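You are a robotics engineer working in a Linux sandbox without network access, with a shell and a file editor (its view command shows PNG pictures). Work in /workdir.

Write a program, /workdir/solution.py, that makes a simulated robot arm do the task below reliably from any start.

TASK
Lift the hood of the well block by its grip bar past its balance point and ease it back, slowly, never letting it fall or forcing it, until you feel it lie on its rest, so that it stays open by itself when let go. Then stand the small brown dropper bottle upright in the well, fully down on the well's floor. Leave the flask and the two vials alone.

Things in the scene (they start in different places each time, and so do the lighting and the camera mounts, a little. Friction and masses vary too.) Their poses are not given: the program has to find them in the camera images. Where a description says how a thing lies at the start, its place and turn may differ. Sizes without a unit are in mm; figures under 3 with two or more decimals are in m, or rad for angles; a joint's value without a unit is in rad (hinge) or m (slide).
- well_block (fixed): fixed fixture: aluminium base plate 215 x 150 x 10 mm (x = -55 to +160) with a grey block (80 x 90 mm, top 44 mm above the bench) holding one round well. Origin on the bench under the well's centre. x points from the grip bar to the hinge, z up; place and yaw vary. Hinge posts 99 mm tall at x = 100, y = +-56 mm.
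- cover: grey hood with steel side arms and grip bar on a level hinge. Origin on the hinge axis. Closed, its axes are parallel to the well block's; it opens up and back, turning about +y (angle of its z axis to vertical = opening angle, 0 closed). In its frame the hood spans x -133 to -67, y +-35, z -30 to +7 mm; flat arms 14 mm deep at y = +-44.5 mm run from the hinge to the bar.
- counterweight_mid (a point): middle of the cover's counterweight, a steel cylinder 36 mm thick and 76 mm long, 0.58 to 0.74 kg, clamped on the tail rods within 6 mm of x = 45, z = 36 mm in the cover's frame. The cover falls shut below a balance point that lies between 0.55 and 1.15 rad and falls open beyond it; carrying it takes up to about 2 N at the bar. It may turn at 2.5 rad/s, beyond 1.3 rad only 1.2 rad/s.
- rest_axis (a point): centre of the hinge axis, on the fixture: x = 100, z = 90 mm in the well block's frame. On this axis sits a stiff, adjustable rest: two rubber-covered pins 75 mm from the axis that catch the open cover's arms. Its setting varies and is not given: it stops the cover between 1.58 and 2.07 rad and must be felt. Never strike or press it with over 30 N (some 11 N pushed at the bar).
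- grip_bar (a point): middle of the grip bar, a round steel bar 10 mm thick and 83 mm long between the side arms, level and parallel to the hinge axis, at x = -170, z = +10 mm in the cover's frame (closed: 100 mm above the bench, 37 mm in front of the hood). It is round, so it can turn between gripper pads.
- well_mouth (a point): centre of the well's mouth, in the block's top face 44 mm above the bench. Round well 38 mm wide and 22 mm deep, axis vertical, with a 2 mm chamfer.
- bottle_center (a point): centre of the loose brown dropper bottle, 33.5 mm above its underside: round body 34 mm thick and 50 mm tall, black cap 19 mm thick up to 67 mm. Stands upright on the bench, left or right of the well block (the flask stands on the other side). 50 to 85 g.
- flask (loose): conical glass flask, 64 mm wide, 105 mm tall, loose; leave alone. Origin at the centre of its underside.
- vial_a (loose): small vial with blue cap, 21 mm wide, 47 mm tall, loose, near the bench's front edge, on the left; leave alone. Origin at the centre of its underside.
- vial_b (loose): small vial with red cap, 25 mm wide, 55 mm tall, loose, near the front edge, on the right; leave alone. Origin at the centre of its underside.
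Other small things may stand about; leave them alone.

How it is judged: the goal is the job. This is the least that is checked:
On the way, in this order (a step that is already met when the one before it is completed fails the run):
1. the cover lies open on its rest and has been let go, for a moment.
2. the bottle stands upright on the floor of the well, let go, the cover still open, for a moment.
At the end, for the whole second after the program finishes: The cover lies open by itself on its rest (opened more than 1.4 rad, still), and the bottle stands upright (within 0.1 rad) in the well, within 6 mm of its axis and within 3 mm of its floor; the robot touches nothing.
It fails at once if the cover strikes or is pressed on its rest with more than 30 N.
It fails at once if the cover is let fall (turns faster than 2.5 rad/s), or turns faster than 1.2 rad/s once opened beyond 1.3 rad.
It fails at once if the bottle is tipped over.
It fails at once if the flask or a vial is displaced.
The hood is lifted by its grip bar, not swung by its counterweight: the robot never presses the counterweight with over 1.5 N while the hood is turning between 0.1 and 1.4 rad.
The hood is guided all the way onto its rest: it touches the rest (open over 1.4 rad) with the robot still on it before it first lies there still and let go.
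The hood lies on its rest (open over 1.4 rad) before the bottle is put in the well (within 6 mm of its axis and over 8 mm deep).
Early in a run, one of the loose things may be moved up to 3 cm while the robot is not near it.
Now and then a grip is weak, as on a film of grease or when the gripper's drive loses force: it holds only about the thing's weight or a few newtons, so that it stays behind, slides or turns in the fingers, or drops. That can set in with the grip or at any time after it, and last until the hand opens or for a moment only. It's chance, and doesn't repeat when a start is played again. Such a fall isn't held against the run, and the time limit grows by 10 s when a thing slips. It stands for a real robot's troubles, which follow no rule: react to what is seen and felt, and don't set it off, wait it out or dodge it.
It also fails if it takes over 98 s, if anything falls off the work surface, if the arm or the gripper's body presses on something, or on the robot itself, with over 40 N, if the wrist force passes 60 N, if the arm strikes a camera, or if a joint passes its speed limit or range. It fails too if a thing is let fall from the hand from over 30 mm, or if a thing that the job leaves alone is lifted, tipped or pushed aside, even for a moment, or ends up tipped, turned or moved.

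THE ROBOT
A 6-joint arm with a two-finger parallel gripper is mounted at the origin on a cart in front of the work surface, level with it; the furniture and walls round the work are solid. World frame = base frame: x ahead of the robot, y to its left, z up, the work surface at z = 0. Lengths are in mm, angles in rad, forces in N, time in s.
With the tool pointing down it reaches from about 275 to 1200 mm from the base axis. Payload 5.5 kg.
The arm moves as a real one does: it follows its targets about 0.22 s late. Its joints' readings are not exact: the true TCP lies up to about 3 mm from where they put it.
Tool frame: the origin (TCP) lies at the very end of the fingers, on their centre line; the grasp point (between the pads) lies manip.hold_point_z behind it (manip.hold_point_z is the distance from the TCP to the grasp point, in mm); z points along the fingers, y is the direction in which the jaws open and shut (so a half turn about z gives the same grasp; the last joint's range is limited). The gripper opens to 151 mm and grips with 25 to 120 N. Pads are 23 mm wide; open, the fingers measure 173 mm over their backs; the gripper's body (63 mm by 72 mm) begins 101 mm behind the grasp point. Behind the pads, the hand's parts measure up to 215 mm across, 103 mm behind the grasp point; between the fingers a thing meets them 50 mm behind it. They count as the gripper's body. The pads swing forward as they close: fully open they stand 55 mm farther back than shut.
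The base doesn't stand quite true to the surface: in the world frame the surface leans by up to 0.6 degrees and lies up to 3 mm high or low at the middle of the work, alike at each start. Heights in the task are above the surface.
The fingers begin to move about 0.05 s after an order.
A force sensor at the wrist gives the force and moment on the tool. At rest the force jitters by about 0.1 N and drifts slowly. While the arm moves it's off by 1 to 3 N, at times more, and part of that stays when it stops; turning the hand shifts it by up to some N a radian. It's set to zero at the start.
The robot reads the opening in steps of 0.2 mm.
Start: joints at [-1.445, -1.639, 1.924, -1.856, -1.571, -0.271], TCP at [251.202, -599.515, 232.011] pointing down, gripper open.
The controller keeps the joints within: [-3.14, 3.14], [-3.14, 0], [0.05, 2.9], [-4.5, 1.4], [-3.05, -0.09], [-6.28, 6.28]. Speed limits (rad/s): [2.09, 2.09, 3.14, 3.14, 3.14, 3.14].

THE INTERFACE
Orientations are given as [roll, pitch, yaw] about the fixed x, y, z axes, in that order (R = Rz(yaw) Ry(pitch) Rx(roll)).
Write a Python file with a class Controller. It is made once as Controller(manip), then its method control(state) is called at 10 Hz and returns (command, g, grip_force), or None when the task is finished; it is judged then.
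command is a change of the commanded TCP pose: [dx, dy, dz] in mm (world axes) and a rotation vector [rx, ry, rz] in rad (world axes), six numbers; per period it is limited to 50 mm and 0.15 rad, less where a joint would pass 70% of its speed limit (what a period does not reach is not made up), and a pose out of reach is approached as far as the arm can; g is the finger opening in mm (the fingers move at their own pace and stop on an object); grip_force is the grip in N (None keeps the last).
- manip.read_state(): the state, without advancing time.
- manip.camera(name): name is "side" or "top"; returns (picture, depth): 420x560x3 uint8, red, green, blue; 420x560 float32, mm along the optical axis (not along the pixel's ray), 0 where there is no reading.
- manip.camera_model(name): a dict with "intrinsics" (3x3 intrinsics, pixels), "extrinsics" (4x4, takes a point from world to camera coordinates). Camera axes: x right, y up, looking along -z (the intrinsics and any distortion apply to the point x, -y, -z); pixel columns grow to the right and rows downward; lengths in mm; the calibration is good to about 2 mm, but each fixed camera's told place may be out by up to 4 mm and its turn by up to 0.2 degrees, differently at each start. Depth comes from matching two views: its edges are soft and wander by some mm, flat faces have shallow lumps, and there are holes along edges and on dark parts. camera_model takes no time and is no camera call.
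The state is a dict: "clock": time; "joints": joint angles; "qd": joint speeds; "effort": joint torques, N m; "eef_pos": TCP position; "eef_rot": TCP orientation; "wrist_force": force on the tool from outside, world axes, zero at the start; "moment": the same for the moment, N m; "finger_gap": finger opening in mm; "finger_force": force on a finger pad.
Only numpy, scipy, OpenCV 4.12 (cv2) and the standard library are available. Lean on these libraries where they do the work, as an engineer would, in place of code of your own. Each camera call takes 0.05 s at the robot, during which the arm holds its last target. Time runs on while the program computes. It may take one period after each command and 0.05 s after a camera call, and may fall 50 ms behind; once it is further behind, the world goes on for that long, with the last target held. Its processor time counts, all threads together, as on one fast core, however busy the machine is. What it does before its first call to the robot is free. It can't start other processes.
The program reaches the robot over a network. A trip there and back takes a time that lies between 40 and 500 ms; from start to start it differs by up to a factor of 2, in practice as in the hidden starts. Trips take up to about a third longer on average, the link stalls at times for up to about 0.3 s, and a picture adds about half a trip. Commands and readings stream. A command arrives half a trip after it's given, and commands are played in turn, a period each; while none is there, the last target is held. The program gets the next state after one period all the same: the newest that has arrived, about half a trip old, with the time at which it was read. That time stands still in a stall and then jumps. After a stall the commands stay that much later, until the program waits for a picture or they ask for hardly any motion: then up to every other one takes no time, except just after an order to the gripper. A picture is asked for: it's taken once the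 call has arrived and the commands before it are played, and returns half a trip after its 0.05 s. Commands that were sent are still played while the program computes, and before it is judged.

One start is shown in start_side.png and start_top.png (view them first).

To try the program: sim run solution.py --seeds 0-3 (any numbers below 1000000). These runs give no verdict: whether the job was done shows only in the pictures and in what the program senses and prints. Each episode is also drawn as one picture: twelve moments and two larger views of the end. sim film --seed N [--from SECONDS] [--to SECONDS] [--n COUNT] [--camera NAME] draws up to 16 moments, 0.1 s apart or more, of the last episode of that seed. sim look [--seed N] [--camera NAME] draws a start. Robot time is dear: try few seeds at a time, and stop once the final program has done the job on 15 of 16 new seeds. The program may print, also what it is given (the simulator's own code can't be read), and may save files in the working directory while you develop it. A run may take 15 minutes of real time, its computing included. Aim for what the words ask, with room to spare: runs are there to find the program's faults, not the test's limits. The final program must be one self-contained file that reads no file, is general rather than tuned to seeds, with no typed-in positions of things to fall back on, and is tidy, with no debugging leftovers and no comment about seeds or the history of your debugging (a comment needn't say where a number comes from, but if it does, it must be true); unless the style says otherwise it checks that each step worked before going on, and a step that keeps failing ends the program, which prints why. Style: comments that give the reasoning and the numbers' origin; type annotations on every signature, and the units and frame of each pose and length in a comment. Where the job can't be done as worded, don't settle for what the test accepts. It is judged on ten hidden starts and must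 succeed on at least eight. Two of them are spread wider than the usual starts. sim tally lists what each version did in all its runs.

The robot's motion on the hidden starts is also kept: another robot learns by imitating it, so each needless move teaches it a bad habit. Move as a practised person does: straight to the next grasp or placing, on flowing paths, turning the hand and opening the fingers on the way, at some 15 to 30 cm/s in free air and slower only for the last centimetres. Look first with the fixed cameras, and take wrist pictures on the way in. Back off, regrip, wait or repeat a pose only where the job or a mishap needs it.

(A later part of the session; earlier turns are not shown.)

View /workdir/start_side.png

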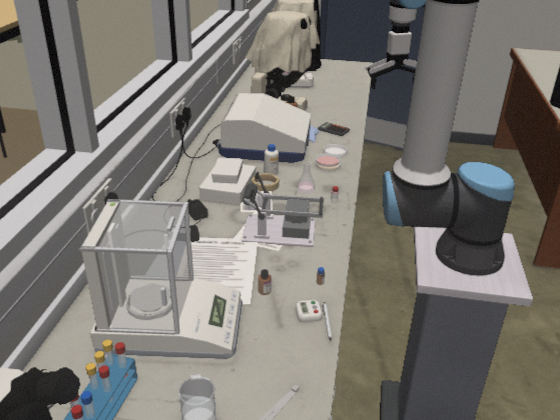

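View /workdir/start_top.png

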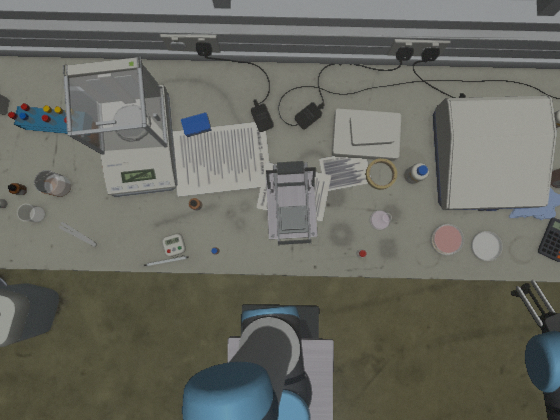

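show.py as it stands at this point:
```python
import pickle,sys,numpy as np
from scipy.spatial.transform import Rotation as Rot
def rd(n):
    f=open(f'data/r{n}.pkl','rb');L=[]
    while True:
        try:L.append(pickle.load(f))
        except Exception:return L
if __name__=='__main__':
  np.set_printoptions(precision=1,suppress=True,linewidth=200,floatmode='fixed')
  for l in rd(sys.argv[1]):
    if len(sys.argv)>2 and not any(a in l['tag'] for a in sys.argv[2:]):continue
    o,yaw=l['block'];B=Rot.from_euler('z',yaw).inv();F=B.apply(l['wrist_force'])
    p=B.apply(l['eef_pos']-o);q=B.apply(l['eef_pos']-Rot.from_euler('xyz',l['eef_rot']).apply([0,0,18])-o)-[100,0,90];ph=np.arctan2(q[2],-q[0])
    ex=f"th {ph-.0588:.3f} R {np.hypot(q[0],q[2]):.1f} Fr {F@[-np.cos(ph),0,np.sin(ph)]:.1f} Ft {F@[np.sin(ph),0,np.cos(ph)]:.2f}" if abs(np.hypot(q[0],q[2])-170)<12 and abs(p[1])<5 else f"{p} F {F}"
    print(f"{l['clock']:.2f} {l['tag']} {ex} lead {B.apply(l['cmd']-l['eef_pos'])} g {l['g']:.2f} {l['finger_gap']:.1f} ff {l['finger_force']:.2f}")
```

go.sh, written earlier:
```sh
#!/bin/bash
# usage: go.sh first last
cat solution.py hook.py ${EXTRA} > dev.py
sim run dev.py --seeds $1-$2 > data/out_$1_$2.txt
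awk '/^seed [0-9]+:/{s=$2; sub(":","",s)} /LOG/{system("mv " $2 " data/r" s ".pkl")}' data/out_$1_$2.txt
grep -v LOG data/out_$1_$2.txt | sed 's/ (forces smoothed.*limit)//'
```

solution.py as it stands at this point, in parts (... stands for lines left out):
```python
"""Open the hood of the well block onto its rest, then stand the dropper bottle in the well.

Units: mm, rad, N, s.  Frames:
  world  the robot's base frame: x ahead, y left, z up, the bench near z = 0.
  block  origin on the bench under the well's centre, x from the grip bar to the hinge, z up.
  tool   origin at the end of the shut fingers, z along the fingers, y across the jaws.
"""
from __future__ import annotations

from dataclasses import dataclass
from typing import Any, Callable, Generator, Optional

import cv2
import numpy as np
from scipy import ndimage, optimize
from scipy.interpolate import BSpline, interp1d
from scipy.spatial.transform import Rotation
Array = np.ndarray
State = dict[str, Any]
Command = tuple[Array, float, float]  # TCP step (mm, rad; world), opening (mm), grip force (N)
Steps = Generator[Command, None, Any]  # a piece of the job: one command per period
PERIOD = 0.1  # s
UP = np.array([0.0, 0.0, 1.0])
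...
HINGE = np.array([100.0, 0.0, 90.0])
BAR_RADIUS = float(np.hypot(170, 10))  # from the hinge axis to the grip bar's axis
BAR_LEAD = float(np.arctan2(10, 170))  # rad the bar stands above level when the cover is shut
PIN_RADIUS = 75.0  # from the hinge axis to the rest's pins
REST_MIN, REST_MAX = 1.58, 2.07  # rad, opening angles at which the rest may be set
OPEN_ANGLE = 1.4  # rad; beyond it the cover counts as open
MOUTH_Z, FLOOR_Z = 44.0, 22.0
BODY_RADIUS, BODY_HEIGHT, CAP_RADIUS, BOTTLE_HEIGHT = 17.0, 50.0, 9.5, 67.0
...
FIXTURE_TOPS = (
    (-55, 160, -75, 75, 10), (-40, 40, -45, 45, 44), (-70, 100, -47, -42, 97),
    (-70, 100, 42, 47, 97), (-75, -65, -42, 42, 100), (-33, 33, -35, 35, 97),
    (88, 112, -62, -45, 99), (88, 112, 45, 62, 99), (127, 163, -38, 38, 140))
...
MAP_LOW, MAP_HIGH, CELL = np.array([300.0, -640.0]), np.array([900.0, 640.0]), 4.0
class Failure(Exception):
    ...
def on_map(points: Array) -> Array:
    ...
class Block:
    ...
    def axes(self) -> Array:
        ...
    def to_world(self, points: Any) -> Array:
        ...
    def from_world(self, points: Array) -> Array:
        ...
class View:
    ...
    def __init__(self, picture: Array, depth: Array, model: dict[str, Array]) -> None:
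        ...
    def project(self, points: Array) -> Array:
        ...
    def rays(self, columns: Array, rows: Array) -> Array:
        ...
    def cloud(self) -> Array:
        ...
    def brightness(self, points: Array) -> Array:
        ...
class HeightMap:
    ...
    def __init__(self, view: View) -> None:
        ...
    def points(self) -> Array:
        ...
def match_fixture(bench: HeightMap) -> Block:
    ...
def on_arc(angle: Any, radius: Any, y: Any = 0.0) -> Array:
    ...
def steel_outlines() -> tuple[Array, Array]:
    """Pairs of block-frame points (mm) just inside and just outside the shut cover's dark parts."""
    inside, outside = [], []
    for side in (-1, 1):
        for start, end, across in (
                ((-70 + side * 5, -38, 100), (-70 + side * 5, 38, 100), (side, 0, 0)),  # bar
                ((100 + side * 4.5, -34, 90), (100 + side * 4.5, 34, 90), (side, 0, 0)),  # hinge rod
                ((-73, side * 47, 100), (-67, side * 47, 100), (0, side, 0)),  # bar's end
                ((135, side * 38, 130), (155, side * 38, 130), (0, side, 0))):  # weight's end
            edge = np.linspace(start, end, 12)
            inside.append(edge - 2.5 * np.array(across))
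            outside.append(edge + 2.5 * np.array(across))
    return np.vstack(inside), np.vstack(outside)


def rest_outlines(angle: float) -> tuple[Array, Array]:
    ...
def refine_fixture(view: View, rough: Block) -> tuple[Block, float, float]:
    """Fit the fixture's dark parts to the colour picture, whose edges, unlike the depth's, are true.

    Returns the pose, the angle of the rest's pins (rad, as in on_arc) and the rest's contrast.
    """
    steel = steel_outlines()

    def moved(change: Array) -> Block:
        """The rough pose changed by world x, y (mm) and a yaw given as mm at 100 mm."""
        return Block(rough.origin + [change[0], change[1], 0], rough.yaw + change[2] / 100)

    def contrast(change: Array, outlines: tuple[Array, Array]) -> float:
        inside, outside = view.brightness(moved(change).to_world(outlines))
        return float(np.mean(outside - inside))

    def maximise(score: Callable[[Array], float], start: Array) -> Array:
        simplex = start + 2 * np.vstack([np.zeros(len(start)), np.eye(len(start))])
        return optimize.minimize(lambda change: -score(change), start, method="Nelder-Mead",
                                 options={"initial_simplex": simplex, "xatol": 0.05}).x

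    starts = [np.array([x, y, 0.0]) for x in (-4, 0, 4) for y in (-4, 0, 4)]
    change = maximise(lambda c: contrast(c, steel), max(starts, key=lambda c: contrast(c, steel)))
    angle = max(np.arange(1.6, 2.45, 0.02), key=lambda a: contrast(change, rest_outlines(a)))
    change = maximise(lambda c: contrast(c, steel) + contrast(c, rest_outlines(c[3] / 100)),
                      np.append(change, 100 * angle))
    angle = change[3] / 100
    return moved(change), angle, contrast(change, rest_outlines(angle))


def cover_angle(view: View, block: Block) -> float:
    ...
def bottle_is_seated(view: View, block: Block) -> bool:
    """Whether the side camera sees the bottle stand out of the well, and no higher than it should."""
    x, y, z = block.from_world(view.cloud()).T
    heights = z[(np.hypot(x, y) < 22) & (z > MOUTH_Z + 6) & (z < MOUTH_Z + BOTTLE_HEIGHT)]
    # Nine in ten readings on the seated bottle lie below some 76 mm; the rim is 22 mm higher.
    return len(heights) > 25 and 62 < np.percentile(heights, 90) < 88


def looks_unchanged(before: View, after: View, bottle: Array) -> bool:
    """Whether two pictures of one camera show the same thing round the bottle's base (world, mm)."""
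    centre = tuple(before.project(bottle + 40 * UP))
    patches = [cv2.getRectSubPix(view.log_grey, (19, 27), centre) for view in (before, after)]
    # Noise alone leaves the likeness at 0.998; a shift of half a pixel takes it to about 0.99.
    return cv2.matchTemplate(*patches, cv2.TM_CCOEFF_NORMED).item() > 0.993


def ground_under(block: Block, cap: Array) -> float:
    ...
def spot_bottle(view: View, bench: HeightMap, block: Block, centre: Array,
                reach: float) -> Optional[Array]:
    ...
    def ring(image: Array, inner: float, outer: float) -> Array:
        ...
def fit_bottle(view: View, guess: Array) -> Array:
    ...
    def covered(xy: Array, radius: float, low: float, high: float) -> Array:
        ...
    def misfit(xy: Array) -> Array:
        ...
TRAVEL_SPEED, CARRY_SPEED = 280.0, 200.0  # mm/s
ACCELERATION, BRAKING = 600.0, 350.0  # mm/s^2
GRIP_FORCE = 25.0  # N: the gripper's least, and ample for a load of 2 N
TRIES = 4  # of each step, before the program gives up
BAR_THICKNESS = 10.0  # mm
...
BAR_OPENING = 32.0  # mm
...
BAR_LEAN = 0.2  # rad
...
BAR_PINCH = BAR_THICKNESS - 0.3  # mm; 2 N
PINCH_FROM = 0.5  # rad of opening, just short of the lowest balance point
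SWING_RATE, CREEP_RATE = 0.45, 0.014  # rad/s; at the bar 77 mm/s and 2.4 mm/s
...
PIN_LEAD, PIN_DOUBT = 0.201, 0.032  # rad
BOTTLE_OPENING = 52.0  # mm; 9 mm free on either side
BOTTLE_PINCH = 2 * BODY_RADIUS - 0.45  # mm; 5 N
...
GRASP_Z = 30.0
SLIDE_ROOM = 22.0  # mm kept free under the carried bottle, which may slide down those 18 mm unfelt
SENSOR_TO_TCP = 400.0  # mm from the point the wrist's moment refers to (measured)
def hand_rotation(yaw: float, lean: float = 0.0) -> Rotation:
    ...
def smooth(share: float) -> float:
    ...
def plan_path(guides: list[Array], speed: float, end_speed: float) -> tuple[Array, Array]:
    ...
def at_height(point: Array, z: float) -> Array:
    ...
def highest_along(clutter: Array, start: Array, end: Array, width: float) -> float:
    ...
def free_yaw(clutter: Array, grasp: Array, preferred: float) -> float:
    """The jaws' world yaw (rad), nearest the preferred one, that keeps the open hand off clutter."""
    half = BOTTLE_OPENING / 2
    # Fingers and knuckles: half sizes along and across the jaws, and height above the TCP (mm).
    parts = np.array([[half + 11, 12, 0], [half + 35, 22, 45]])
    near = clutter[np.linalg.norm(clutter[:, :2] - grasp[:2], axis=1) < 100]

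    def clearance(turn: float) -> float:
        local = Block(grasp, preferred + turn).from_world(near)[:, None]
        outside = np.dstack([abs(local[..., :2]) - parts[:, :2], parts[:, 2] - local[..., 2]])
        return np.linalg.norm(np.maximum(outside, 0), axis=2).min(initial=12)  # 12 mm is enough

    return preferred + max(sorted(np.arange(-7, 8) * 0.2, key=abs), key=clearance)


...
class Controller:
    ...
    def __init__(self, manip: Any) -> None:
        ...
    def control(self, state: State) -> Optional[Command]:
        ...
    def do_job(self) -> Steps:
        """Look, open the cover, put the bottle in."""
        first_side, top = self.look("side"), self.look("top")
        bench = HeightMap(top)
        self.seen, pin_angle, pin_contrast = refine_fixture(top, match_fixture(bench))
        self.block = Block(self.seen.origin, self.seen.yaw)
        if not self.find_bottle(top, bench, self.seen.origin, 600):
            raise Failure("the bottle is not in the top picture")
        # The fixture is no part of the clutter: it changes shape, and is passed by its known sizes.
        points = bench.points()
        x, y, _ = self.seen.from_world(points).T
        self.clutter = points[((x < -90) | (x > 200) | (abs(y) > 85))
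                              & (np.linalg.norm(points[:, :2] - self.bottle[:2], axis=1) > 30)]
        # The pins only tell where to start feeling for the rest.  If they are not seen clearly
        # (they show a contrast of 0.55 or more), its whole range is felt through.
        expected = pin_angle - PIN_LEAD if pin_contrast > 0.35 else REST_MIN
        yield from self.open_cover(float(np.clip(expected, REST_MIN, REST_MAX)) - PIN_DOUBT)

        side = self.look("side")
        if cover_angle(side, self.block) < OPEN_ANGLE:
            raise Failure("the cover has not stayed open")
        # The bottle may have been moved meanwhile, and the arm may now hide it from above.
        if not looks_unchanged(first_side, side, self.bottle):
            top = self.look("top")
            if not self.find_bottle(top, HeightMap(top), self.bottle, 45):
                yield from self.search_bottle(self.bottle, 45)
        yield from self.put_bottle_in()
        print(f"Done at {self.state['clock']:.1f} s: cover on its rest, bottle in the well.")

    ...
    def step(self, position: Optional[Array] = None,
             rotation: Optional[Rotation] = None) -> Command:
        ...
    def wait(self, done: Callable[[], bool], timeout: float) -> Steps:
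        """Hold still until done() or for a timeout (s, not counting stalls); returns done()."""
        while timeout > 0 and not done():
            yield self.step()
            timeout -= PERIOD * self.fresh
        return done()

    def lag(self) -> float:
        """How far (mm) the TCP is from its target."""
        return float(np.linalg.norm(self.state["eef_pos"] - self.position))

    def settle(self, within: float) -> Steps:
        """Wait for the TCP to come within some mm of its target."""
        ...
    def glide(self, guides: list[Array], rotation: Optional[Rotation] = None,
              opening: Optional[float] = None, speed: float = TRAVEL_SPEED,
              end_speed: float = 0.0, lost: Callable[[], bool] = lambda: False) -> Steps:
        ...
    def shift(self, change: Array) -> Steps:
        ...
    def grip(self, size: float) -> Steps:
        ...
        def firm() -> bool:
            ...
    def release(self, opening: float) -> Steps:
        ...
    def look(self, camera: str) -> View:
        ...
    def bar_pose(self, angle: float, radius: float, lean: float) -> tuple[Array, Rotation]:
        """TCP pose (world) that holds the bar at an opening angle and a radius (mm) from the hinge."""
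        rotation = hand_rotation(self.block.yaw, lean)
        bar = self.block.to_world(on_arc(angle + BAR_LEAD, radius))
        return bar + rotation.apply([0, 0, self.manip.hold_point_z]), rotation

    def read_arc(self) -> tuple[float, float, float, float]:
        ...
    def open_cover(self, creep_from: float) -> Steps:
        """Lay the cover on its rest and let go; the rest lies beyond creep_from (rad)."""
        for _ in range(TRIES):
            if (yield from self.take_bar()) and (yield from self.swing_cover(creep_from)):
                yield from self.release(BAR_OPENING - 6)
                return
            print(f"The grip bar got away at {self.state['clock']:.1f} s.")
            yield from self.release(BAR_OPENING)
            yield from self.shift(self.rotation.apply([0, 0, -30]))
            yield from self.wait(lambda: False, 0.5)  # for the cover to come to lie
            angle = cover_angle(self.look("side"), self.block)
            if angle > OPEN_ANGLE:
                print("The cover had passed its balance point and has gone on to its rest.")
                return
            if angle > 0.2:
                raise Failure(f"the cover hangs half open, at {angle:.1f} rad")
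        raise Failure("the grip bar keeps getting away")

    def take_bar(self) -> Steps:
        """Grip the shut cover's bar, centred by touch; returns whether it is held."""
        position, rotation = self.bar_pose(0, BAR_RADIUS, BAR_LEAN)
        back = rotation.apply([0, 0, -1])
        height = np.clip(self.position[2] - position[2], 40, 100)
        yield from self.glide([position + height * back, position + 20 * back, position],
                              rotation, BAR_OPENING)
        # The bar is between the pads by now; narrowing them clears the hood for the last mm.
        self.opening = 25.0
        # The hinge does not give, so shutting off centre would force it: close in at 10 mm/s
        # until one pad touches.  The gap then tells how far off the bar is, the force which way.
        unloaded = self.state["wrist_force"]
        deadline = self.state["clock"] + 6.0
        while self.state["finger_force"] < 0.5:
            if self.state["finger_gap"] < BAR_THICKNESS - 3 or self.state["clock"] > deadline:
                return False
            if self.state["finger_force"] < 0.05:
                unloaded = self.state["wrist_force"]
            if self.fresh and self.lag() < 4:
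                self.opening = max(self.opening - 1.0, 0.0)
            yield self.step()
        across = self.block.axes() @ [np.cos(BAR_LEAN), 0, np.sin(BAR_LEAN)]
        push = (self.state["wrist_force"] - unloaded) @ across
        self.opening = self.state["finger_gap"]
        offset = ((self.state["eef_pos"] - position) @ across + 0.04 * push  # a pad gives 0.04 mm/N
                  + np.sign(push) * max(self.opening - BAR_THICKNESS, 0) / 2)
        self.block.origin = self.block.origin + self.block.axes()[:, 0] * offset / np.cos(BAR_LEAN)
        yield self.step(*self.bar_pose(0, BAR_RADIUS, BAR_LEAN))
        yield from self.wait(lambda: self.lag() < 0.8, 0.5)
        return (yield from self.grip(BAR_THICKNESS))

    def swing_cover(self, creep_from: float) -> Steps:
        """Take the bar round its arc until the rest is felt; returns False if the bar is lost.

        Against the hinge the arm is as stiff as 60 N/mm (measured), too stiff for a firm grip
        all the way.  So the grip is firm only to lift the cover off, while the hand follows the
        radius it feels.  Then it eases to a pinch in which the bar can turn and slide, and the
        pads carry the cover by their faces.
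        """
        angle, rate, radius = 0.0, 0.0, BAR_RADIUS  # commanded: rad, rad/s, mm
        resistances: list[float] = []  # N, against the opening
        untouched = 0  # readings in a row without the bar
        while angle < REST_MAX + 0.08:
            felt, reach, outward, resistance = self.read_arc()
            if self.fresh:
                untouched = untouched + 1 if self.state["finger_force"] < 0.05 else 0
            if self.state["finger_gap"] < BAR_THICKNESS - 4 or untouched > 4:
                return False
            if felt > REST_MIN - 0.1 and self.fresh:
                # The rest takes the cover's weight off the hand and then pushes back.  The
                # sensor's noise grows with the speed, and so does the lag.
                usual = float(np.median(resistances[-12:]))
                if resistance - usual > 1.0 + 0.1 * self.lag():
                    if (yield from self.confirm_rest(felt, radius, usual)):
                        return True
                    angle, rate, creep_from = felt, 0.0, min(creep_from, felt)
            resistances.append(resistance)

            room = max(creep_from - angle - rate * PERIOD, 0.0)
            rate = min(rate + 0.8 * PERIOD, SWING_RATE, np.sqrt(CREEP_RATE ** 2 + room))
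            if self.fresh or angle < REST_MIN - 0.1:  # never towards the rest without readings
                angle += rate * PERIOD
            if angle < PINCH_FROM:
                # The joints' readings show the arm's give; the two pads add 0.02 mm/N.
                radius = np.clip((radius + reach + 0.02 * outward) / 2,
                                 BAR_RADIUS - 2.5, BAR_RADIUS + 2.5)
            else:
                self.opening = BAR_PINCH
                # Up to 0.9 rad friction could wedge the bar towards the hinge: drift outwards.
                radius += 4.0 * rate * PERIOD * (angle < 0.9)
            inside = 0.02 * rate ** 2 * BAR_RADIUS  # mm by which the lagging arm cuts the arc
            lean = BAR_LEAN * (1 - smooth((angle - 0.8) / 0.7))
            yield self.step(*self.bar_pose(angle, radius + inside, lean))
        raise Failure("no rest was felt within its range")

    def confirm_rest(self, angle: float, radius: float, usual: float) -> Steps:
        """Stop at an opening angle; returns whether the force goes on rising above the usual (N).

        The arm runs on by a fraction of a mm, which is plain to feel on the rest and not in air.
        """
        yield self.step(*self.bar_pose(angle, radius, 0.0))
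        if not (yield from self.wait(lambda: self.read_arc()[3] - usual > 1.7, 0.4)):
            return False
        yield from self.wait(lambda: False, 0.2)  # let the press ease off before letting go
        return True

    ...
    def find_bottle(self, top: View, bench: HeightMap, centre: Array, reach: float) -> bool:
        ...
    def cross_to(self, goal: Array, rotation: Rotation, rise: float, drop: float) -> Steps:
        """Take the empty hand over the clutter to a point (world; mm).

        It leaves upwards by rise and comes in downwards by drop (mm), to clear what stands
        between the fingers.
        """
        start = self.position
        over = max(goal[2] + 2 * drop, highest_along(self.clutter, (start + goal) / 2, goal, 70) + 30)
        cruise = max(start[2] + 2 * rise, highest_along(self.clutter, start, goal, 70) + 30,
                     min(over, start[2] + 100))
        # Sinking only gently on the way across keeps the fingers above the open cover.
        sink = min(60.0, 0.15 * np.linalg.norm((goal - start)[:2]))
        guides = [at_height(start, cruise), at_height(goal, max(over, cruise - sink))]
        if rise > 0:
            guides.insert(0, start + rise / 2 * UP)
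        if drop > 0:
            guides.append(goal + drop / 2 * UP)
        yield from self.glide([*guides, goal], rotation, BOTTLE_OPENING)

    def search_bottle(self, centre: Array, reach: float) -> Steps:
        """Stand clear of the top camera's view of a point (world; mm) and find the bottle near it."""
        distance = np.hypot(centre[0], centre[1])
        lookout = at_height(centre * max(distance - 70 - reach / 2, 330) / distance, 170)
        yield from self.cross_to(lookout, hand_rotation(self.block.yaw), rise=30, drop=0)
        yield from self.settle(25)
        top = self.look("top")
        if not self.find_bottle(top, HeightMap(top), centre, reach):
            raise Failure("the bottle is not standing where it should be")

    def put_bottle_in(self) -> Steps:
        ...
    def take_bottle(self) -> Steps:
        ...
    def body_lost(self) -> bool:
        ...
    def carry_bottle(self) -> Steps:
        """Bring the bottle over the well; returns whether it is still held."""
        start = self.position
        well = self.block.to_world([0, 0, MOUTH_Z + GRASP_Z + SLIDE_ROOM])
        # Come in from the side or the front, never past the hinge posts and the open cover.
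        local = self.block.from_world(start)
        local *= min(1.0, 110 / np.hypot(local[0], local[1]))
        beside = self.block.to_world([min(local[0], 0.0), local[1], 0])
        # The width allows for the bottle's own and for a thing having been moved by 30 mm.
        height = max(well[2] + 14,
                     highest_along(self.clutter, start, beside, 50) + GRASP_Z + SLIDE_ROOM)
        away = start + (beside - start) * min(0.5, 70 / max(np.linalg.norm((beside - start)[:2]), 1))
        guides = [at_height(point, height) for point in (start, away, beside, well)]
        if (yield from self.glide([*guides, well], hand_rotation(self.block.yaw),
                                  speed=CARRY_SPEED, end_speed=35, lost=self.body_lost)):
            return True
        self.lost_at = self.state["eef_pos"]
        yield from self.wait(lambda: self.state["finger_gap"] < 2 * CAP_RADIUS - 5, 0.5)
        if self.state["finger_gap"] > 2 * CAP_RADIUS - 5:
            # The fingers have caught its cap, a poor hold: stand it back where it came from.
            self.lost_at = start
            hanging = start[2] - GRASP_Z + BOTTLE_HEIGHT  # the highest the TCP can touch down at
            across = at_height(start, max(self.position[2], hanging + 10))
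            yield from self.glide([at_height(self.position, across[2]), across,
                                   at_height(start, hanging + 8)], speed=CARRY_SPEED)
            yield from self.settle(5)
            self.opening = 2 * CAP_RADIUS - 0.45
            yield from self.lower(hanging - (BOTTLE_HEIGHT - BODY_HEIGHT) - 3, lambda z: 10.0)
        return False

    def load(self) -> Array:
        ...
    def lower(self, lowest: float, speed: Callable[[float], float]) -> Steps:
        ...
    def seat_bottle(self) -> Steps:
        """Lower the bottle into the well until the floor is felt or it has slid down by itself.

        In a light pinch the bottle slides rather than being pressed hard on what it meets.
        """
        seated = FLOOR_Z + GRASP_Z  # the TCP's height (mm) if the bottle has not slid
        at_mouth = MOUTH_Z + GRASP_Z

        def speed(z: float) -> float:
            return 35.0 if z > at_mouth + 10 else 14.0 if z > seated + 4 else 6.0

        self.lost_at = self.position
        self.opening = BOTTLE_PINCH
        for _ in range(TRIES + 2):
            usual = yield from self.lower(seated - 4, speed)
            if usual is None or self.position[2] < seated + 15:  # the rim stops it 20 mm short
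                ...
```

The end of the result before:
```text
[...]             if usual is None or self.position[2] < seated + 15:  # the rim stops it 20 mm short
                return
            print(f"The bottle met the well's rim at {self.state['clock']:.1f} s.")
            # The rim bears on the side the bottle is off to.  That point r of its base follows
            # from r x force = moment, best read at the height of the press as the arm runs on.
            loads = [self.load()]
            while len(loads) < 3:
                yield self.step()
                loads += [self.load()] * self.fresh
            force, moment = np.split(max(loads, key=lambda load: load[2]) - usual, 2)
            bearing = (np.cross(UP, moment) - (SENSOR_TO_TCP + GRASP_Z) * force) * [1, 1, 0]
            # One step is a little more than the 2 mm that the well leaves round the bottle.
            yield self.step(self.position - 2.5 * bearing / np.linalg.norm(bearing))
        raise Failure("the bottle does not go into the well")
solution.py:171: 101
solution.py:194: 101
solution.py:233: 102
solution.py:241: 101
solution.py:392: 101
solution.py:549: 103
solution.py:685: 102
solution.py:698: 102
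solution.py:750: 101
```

```bash
cd /workdir; python3 show.py 10 take_bar grip swing | tr -s ' ' | awk '$1>5.5 && $1<9' | cut -c1-120
```

```text
5.54 open_cover/take_bar th 0.000 R 170.3 Fr 0.1 Ft -0.08 lead [-0.0 0.0 -0.0] g 12.00 17.1 ff 0.00
5.70 open_cover/take_bar th 0.000 R 170.3 Fr 0.1 Ft -0.21 lead [-0.0 0.0 -0.0] g 11.00 15.0 ff 0.00
5.80 open_cover/take_bar th 0.000 R 170.3 Fr 0.1 Ft -0.02 lead [-0.0 -0.0 -0.0] g 10.00 14.0 ff 0.00
5.90 open_cover/take_bar th 0.000 R 170.3 Fr 0.1 Ft -0.08 lead [ 0.0 0.0 -0.0] g 9.00 13.1 ff 0.00
5.99 open_cover/take_bar th 0.000 R 170.3 Fr -0.5 Ft 0.16 lead [-0.0 0.0 -0.0] g 8.00 12.1 ff 0.31
6.10 open_cover/take_bar th 0.001 R 171.1 Fr -3.6 Ft -1.36 lead [ 0.7 0.0 -0.2] g 11.14 11.1 ff 1.64
6.19 grip/wait th 0.002 R 170.8 Fr -7.1 Ft -1.42 lead [ 0.5 0.0 -0.4] g 0.00 10.2 ff 3.22
6.30 grip/wait th 0.003 R 170.7 Fr -8.0 Ft -1.65 lead [ 0.3 0.0 -0.6] g 0.00 9.2 ff 7.93
6.39 open_cover/swing_cover th 0.003 R 170.7 Fr -8.1 Ft -1.54 lead [0.3 0.0 0.8] g 0.00 8.4 ff 16.76
6.49 open_cover/swing_cover th 0.002 R 170.9 Fr -0.3 Ft 0.22 lead [0.4 0.0 3.7] g 0.00 10.9 ff 0.43
6.59 open_cover/swing_cover th 0.003 R 170.4 Fr 4.1 Ft 7.23 lead [0.3 0.1 7.6] g 0.00 7.9 ff 25.46
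6.68 open_cover/swing_cover th 0.003 R 170.3 Fr 8.6 Ft 11.64 lead [ 0.8 0.1 13.1] g 0.00 7.9 ff 26.25
6.80 open_cover/swing_cover th 0.003 R 170.3 Fr 10.2 Ft 11.80 lead [ 1.6 0.1 19.9] g 0.00 7.9 ff 26.43
6.90 open_cover/swing_cover th 0.005 R 170.4 Fr -0.8 Ft -2.19 lead [ 3.2 0.0 27.2] g 0.00 7.9 ff 24.79
6.94 open_cover/swing_cover th 0.007 R 170.5 Fr -1.9 Ft -1.82 lead [ 5.1 0.0 34.2] g 0.00 7.9 ff 24.76
7.10 open_cover/swing_cover th 0.029 R 170.6 Fr -2.9 Ft -2.62 lead [ 7.1 0.0 37.8] g 0.00 7.9 ff 24.75
7.20 open_cover/swing_cover th 0.053 R 170.7 Fr -3.5 Ft -3.09 lead [ 9.3 0.0 41.1] g 0.00 7.9 ff 24.75
7.28 open_cover/swing_cover th 0.078 R 170.7 Fr -3.2 Ft -2.75 lead [11.6 0.0 43.9] g 0.00 7.9 ff 24.87
7.40 open_cover/swing_cover th 0.122 R 170.8 Fr -2.9 Ft -2.48 lead [13.6 0.0 43.7] g 0.00 7.9 ff 24.84
7.50 open_cover/swing_cover th 0.163 R 170.8 Fr -1.0 Ft -2.11 lead [15.7 0.0 43.7] g 0.00 7.9 ff 24.87
7.59 open_cover/swing_cover th 0.202 R 170.9 Fr 0.0 Ft -1.98 lead [17.9 0.0 43.9] g 0.00 7.9 ff 24.89
7.70 open_cover/swing_cover th 0.250 R 171.0 Fr 1.5 Ft -1.94 lead [19.7 -0.0 42.7] g 9.70 7.9 ff 24.89
7.80 open_cover/swing_cover th 0.294 R 171.1 Fr 3.5 Ft -2.12 lead [21.6 -0.0 42.0] g 9.70 7.9 ff 24.97
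7.90 open_cover/swing_cover th 0.338 R 171.2 Fr 5.6 Ft -2.67 lead [23.5 -0.0 41.2] g 9.70 7.9 ff 24.97
8.00 open_cover/swing_cover th 0.382 R 171.3 Fr 8.3 Ft -2.41 lead [25.3 -0.1 40.3] g 9.70 7.9 ff 25.16
8.09 open_cover/swing_cover th 0.424 R 171.3 Fr 8.6 Ft -0.88 lead [27.2 -0.1 39.7] g 9.70 9.6 ff 4.20
8.19 open_cover/swing_cover th 0.470 R 171.4 Fr 11.5 Ft -1.44 lead [28.9 -0.1 38.4] g 9.70 9.8 ff 4.32
8.29 open_cover/swing_cover th 0.515 R 171.6 Fr 7.8 Ft -0.62 lead [30.5 -0.1 37.1] g 9.70 9.8 ff 3.42
8.38 open_cover/swing_cover th 0.558 R 171.6 Fr 2.7 Ft -0.90 lead [32.3 -0.0 36.1] g 9.70 9.8 ff 2.82
8.48 open_cover/swing_cover th 0.604 R 171.7 Fr 2.4 Ft -0.29 lead [33.7 -0.0 34.5] g 9.70 9.8 ff 2.82
8.60 open_cover/swing_cover th 0.656 R 171.9 Fr 2.1 Ft -0.26 lead [34.3 -0.0 31.8] g 9.70 9.8 ff 2.72
8.70 open_cover/swing_cover th 0.702 R 172.1 Fr 1.6 Ft -0.68 lead [35.6 -0.0 30.0] g 9.70 9.8 ff 2.69
8.80 open_cover/swing_cover th 0.747 R 172.3 Fr 0.3 Ft -1.03 lead [36.7 -0.0 28.2] g 9.70 9.8 ff 2.65
8.89 open_cover/swing_cover th 0.788 R 172.5 Fr 1.0 Ft -1.27 lead [38.3 -0.0 26.7] g 9.70 9.8 ff 2.64
8.99 open_cover/swing_cover th 0.833 R 172.7 Fr 0.6 Ft -0.50 lead [39.3 -0.0 24.7] g 9.70 9.8 ff 2.60
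```

```bash
cd /workdir; python3 - <<'E'
s=open('solution.py').read()
def rep(a,b):
    global s
    assert s.count(a)==1,(s.count(a),a)
    s=s.replace(a,b)
rep('''    def lag(self)''','''    def pause(self, duration: float) -> Steps:
        """Hold still for a time (s)."""
        yield from self.wait(lambda: False, duration)

    def lag(self)''')
rep("self.wait(lambda: False, 0.5)  # for","self.pause(0.5)  # for")
rep("self.wait(lambda: False, 0.2)  # let","self.pause(0.2)  # let")
rep("        yield from self.wait(lambda: self.lag() < 0.8, 0.5)\n","        yield from self.pause(0.1)  # the readings still show the fingers closing\n        yield from self.wait(lambda: self.lag() < 0.8, 0.4)\n")
rep('''                # Up to 0.9 rad friction could wedge the bar towards the hinge: drift outwards.
                radius += 4.0 * rate * PERIOD * (angle < 0.9)
''','''            if 0.25 < angle < 0.9:
                # The turning bar rolls towards the fingertips, and here friction could wedge
                # it against the hinge: give way outwards, by 4 mm a radian.
                radius += 4.0 * rate * PERIOD
''')
rep("self.seen.origin, 600)","self.seen.origin, np.inf)")
rep("(z < MOUTH_Z + BOTTLE_HEIGHT)]","(z < 104)]  # below the fingers")
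rep("# mm; 2 N","# mm; about 3 N")
rep("# mm; 5 N","# mm; about 5 N")
rep('"""Fit the fixture\'s dark parts to the colour picture, whose edges, unlike the depth\'s, are true.','"""Fit the fixture\'s dark parts to the colour picture, whose edges are truer than the depth\'s.')
rep("(side, 0, 0)),  # hinge rod","(side, 0, 0)),  # hinge")
rep('"""Whether the side camera sees the bottle stand out of the well, and no higher than it should."""','"""Whether the side camera sees the bottle stand out of the well, as far as it should."""')
rep('"""Whether two pictures of one camera show the same thing round the bottle\'s base (world, mm)."""','"""Whether two pictures of one camera agree round the bottle, given its base (world; mm)."""')
rep('"""The jaws\' world yaw (rad), nearest the preferred one, that keeps the open hand off clutter."""','"""The jaws\' world yaw (rad), nearest the preferred one, that keeps the hand off clutter."""')
rep('"""TCP pose (world) that holds the bar at an opening angle and a radius (mm) from the hinge."""','"""TCP pose (world; mm) for the bar at an opening (rad) and a radius (mm) from the hinge."""')
rep('''        over = max(goal[2] + 2 * drop, highest_along(self.clutter, (start + goal) / 2, goal, 70) + 30)
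''','''        # The open hand reaches 60 mm to its sides, and passes 30 mm above what is there.
        over = max(goal[2] + 2 * drop,
                   highest_along(self.clutter, (start + goal) / 2, goal, 70) + 30)
''')
rep('"""Stand clear of the top camera\'s view of a point (world; mm) and find the bottle near it."""\n        distance = np.hypot(centre[0], centre[1])\n','"""Clear the top camera\'s view of a point (world; mm) and find the bottle near it."""\n        # Drawn back towards its base, though not near the 275 mm limit, the arm hides nothing.\n        distance = np.hypot(centre[0], centre[1])\n')
rep('''        away = start + (beside - start) * min(0.5, 70 / max(np.linalg.norm((beside - start)[:2]), 1))
''','''        # This guide, at most 70 mm along, makes the lift steep enough to clear the neighbours.
        away = start + (beside - start) * 70 / max(np.linalg.norm((beside - start)[:2]), 140)
''')
rep('''        def speed(z: float) -> float:
''','''        def speed(z: float) -> float:
            """Speed (mm/s) at a TCP height (mm): slower at the mouth, slowest at the floor."""
''')
rep('''            yield from self.lower(hanging - (BOTTLE_HEIGHT - BODY_HEIGHT) - 3, lambda z: 10.0)''','''            yield from self.lower(hanging - (BOTTLE_HEIGHT - BODY_HEIGHT) - 3, lambda _: 10.0)''')
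rep('''  tool   origin at the end of the shut fingers, z along the fingers, y across the jaws.
''','''  cover  origin on the hinge axis; parallel to the block frame when shut, turning about +y.
  tool   origin (TCP) at the end of the shut fingers, z along the fingers, y across the jaws.

The cameras give the block's pose, the bottle's place and roughly where the rest is set.  Touch
gives the rest: the bar's exact place, the cover's landing and the well's floor.  Limits on what
is seen or felt were set from recorded pictures and force readings of this robot.
'''.replace("gives the rest: the","gives the"))
open('solution.py','w').write(s)
E
awk 'length>100{print FILENAME":"FNR": "length}' solution.py; sed -n 1,60p solution.py; ./go.sh 100 107 | grep -v -e drawn -e printed; python3 summ.py 10{0..7}
```

```text
"""Open the hood of the well block onto its rest, then stand the dropper bottle in the well.

Units: mm, rad, N, s.  Frames:
  world  the robot's base frame: x ahead, y left, z up, the bench near z = 0.
  block  origin on the bench under the well's centre, x from the grip bar to the hinge, z up.
  cover  origin on the hinge axis; parallel to the block frame when shut, turning about +y.
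  tool   origin (TCP) at the end of the shut fingers, z along the fingers, y across the jaws.

The cameras give the block's pose, the bottle's place and roughly where the rest is set.  Touch
gives the bar's exact place, the cover's landing and the well's floor.  Limits on what
is seen or felt were set from recorded pictures and force readings of this robot.
"""
from __future__ import annotations

from dataclasses import dataclass
from typing import Any, Callable, Generator, Optional

import cv2
import numpy as np
from scipy import ndimage, optimize
from scipy.interpolate import BSpline, interp1d
from scipy.spatial.transform import Rotation

Array = np.ndarray
State = dict[str, Any]
Command = tuple[Array, float, float]  # TCP step (mm, rad; world), opening (mm), grip force (N)
Steps = Generator[Command, None, Any]  # a piece of the job: one command per period

PERIOD = 0.1  # s
UP = np.array([0.0, 0.0, 1.0])

# The fixture and the bottle, from the task's description (mm; block frame).
HINGE = np.array([100.0, 0.0, 90.0])
BAR_RADIUS = float(np.hypot(170, 10))  # from the hinge axis to the grip bar's axis
BAR_LEAD = float(np.arctan2(10, 170))  # rad the bar stands above level when the cover is shut
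PIN_RADIUS = 75.0  # from the hinge axis to the rest's pins
REST_MIN, REST_MAX = 1.58, 2.07  # rad, opening angles at which the rest may be set
OPEN_ANGLE = 1.4  # rad; beyond it the cover counts as open
MOUTH_Z, FLOOR_Z = 44.0, 22.0
BODY_RADIUS, BODY_HEIGHT, CAP_RADIUS, BOTTLE_HEIGHT = 17.0, 50.0, 9.5, 67.0
# The shut fixture from above, as boxes (x0, x1, y0, y1, top), later ones covering earlier ones:
# plate, block, two arms, bar, hood, two posts, counterweight.
FIXTURE_TOPS = (
    (-55, 160, -75, 75, 10), (-40, 40, -45, 45, 44), (-70, 100, -47, -42, 97),
    (-70, 100, 42, 47, 97), (-75, -65, -42, 42, 100), (-33, 33, -35, 35, 97),
    (88, 112, -62, -45, 99), (88, 112, 45, 62, 99), (127, 163, -38, 38, 140))

# The part of the bench that is searched (world x and y, mm) and its grid, about a pixel wide.
MAP_LOW, MAP_HIGH, CELL = np.array([300.0, -640.0]), np.array([900.0, 640.0]), 4.0


class Failure(Exception):
    """A step that cannot be completed; the message says why."""


# ---------------------------------------------------------------------------------------------
# Seeing
# ---------------------------------------------------------------------------------------------

def on_map(points: Array) -> Array:
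seed 100: ran (29.12 s, 0.32 s of it while the program computed)
  peaks: {'wrist_N': 7.86, 'joint_speed': 0.39}
    Done at 27.5 s: cover on its rest, bottle in the well.
seed 101: ran (41.14 s, 0.27 s of it while the program computed)
  peaks: {'wrist_N': 26.1, 'joint_speed': 0.32}
    The bottle met the well's rim at 34.6 s.
    The bottle met the well's rim at 35.6 s.
    The bottle met the well's rim at 36.5 s.
    The bottle met the well's rim at 37.5 s.
    The bottle met the well's rim at 38.5 s.
    The bottle met the well's rim at 39.4 s.
    Stopped at 39.7 s: the bottle does not go into the well.
seed 102: ran (25.56 s, 0.38 s of it while the program computed)
  peaks: {'wrist_N': 12.99, 'joint_speed': 0.44}
    Done at 24.0 s: cover on its rest, bottle in the well.
seed 103: ran (28.87 s, 0.31 s of it while the program computed)
  peaks: {'wrist_N': 12.06, 'joint_speed': 0.38}
    The bottle met the well's rim at 23.5 s.
    Done at 27.4 s: cover on its rest, bottle in the well.
seed 104: ran (18.63 s, 0.42 s of it while the program computed)
  peaks: {'wrist_N': 9.24, 'joint_speed': 0.38}
    Stopped at 16.9 s: the bottle is not standing where it should be.
seed 105: ran (30.29 s, 0.33 s of it while the program computed)
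  peaks: {'wrist_N': 14.62, 'joint_speed': 0.48}
    The bottle met the well's rim at 23.2 s.
    The bottle met the well's rim at 24.1 s.
    The bottle met the well's rim at 24.9 s.
    Done at 28.7 s: cover on its rest, bottle in the well.
seed 106: ran (28.95 s, 0.35 s of it while the program computed)
  peaks: {'wrist_N': 13.14, 'joint_speed': 0.32}
    Done at 27.4 s: cover on its rest, bottle in the well.
seed 107: ran (32.13 s, 0.48 s of it while the program computed)
  peaks: {'wrist_N': 19.52, 'joint_speed': 0.29}
    The bottle got away at 19.8 s.
    Done at 30.6 s: cover on its rest, bottle in the well.
8 run
100: T 27.5 blk [533.4  32.1] -0.27 e 0.2 barF 2 Fr -3..4 R 172.8 | rest 2.032 lead 0.194 lean 1.3 press -2.9 nconf 1 creep 3.1 ff 2.8 | floor 0.0 F [1.2 0.1 5.8] latF 0.5 ff 5.2 well 79 hood 0 top [64.4 76.4 84. ] side@23 0.1 h 110 dyaw 0.0 bot [ 121.2 -404.2] carry ff 25 ststs
101: T 39.7 blk [527.   -4.8] 0.10 e 1.8 barF 5 Fr -8..3 R 173.2 | rest 1.767 lead 0.198 lean 0.6 press -2.8 nconf 1 creep 15.6 ff 7.5 | floor 13.8 F [-4.9 -1.7 17.1] latF 8.2 ff 15.1 side@23 0.2 h 110 dyaw 0.0 bot [114.9 237. ] carry ff 7 stst
102: T 24.0 blk [517.8 127.6] -0.12 e -2.9 barF 3 Fr -4..2 R 172.9 | rest 1.672 lead 0.207 lean 0.9 press -2.7 nconf 1 creep 2.3 ff 3.1 | floor 0.2 F [-0.8 -0.5  8. ] latF 0.5 ff 4.9 well 125 hood 1 top [66.3 79.6 87. ] side@23 0.1 h 110 dyaw -0.6 bot [-95.1 114.5] carry ff 24 ststs
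103: T 27.4 blk [510.3  83.6] 0.22 e -0.1 barF 2 Fr -2..4 R 172.7 | rest 1.624 lead 0.205 lean 1.1 press -1.7 nconf 1 creep 2.0 ff 3.1 | floor -0.8 F [-7.1 -0.6 11.3] latF 4.5 ff 6.9 well 99 hood 2 top [ 64.5  76.8 108.9] side@23 0.1 h 110 dyaw -0.0 bot [-121.  -472.5] carry ff 25 ststs
104: T 16.9 blk [500.4  -5.1] -0.22 e 5.3 barF 2 Fr -6..2 R 172.8 | rest 1.723 lead 0.198 lean 1.1 press -2.8 nconf 1 creep 2.8 ff 2.9 side@23 0.1 ststt
105: T 28.7 blk [482.8 141.7] 0.00 e -2.1 barF 5 Fr -5..1 R 172.9 | rest 1.871 lead 0.195 lean 1.6 press -2.1 nconf 1 creep 2.7 ff 2.5 | floor -0.3 F [-5.5  1.2 10.8] latF 6.3 ff 9.7 well 105 hood 0 top [65.3 77.6 83.5] side@23 0.1 h 110 dyaw 1.4 bot [ 60.6 224.6] carry ff 25 ststs
106: T 27.4 blk [529.3 -38.1] -0.02 e 1.6 barF 13 Fr -3..5 R 172.7 | rest 1.721 lead 0.191 lean 1.2 press -2.7 nconf 1 creep 3.2 ff 3.0 | floor -0.3 F [0.9 1.5 7.8] latF 0.5 ff 5.2 well 106 hood 0 top [63.7 77.2 84. ] side@23 0.1 h 110 dyaw 0.0 bot [ -25.8 -342. ] carry ff 25 ststs
107: T 30.6 blk [508.6 -32.2] 0.14 e 5.0 barF 11 Fr -4..4 R 172.7 | rest 2.010 lead 0.195 lean 1.7 press -2.3 nconf 1 creep 2.9 ff 2.8 | floor 1.1 F [-5.2  0.7 10.1] latF 0.4 ff 4.7 well 85 hood 0 top [61.8 69.3 76.1] side@23 0.1 h 110 dyaw 0.0 bot [ 28.2 245.8] carry ff 0 ststts
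```

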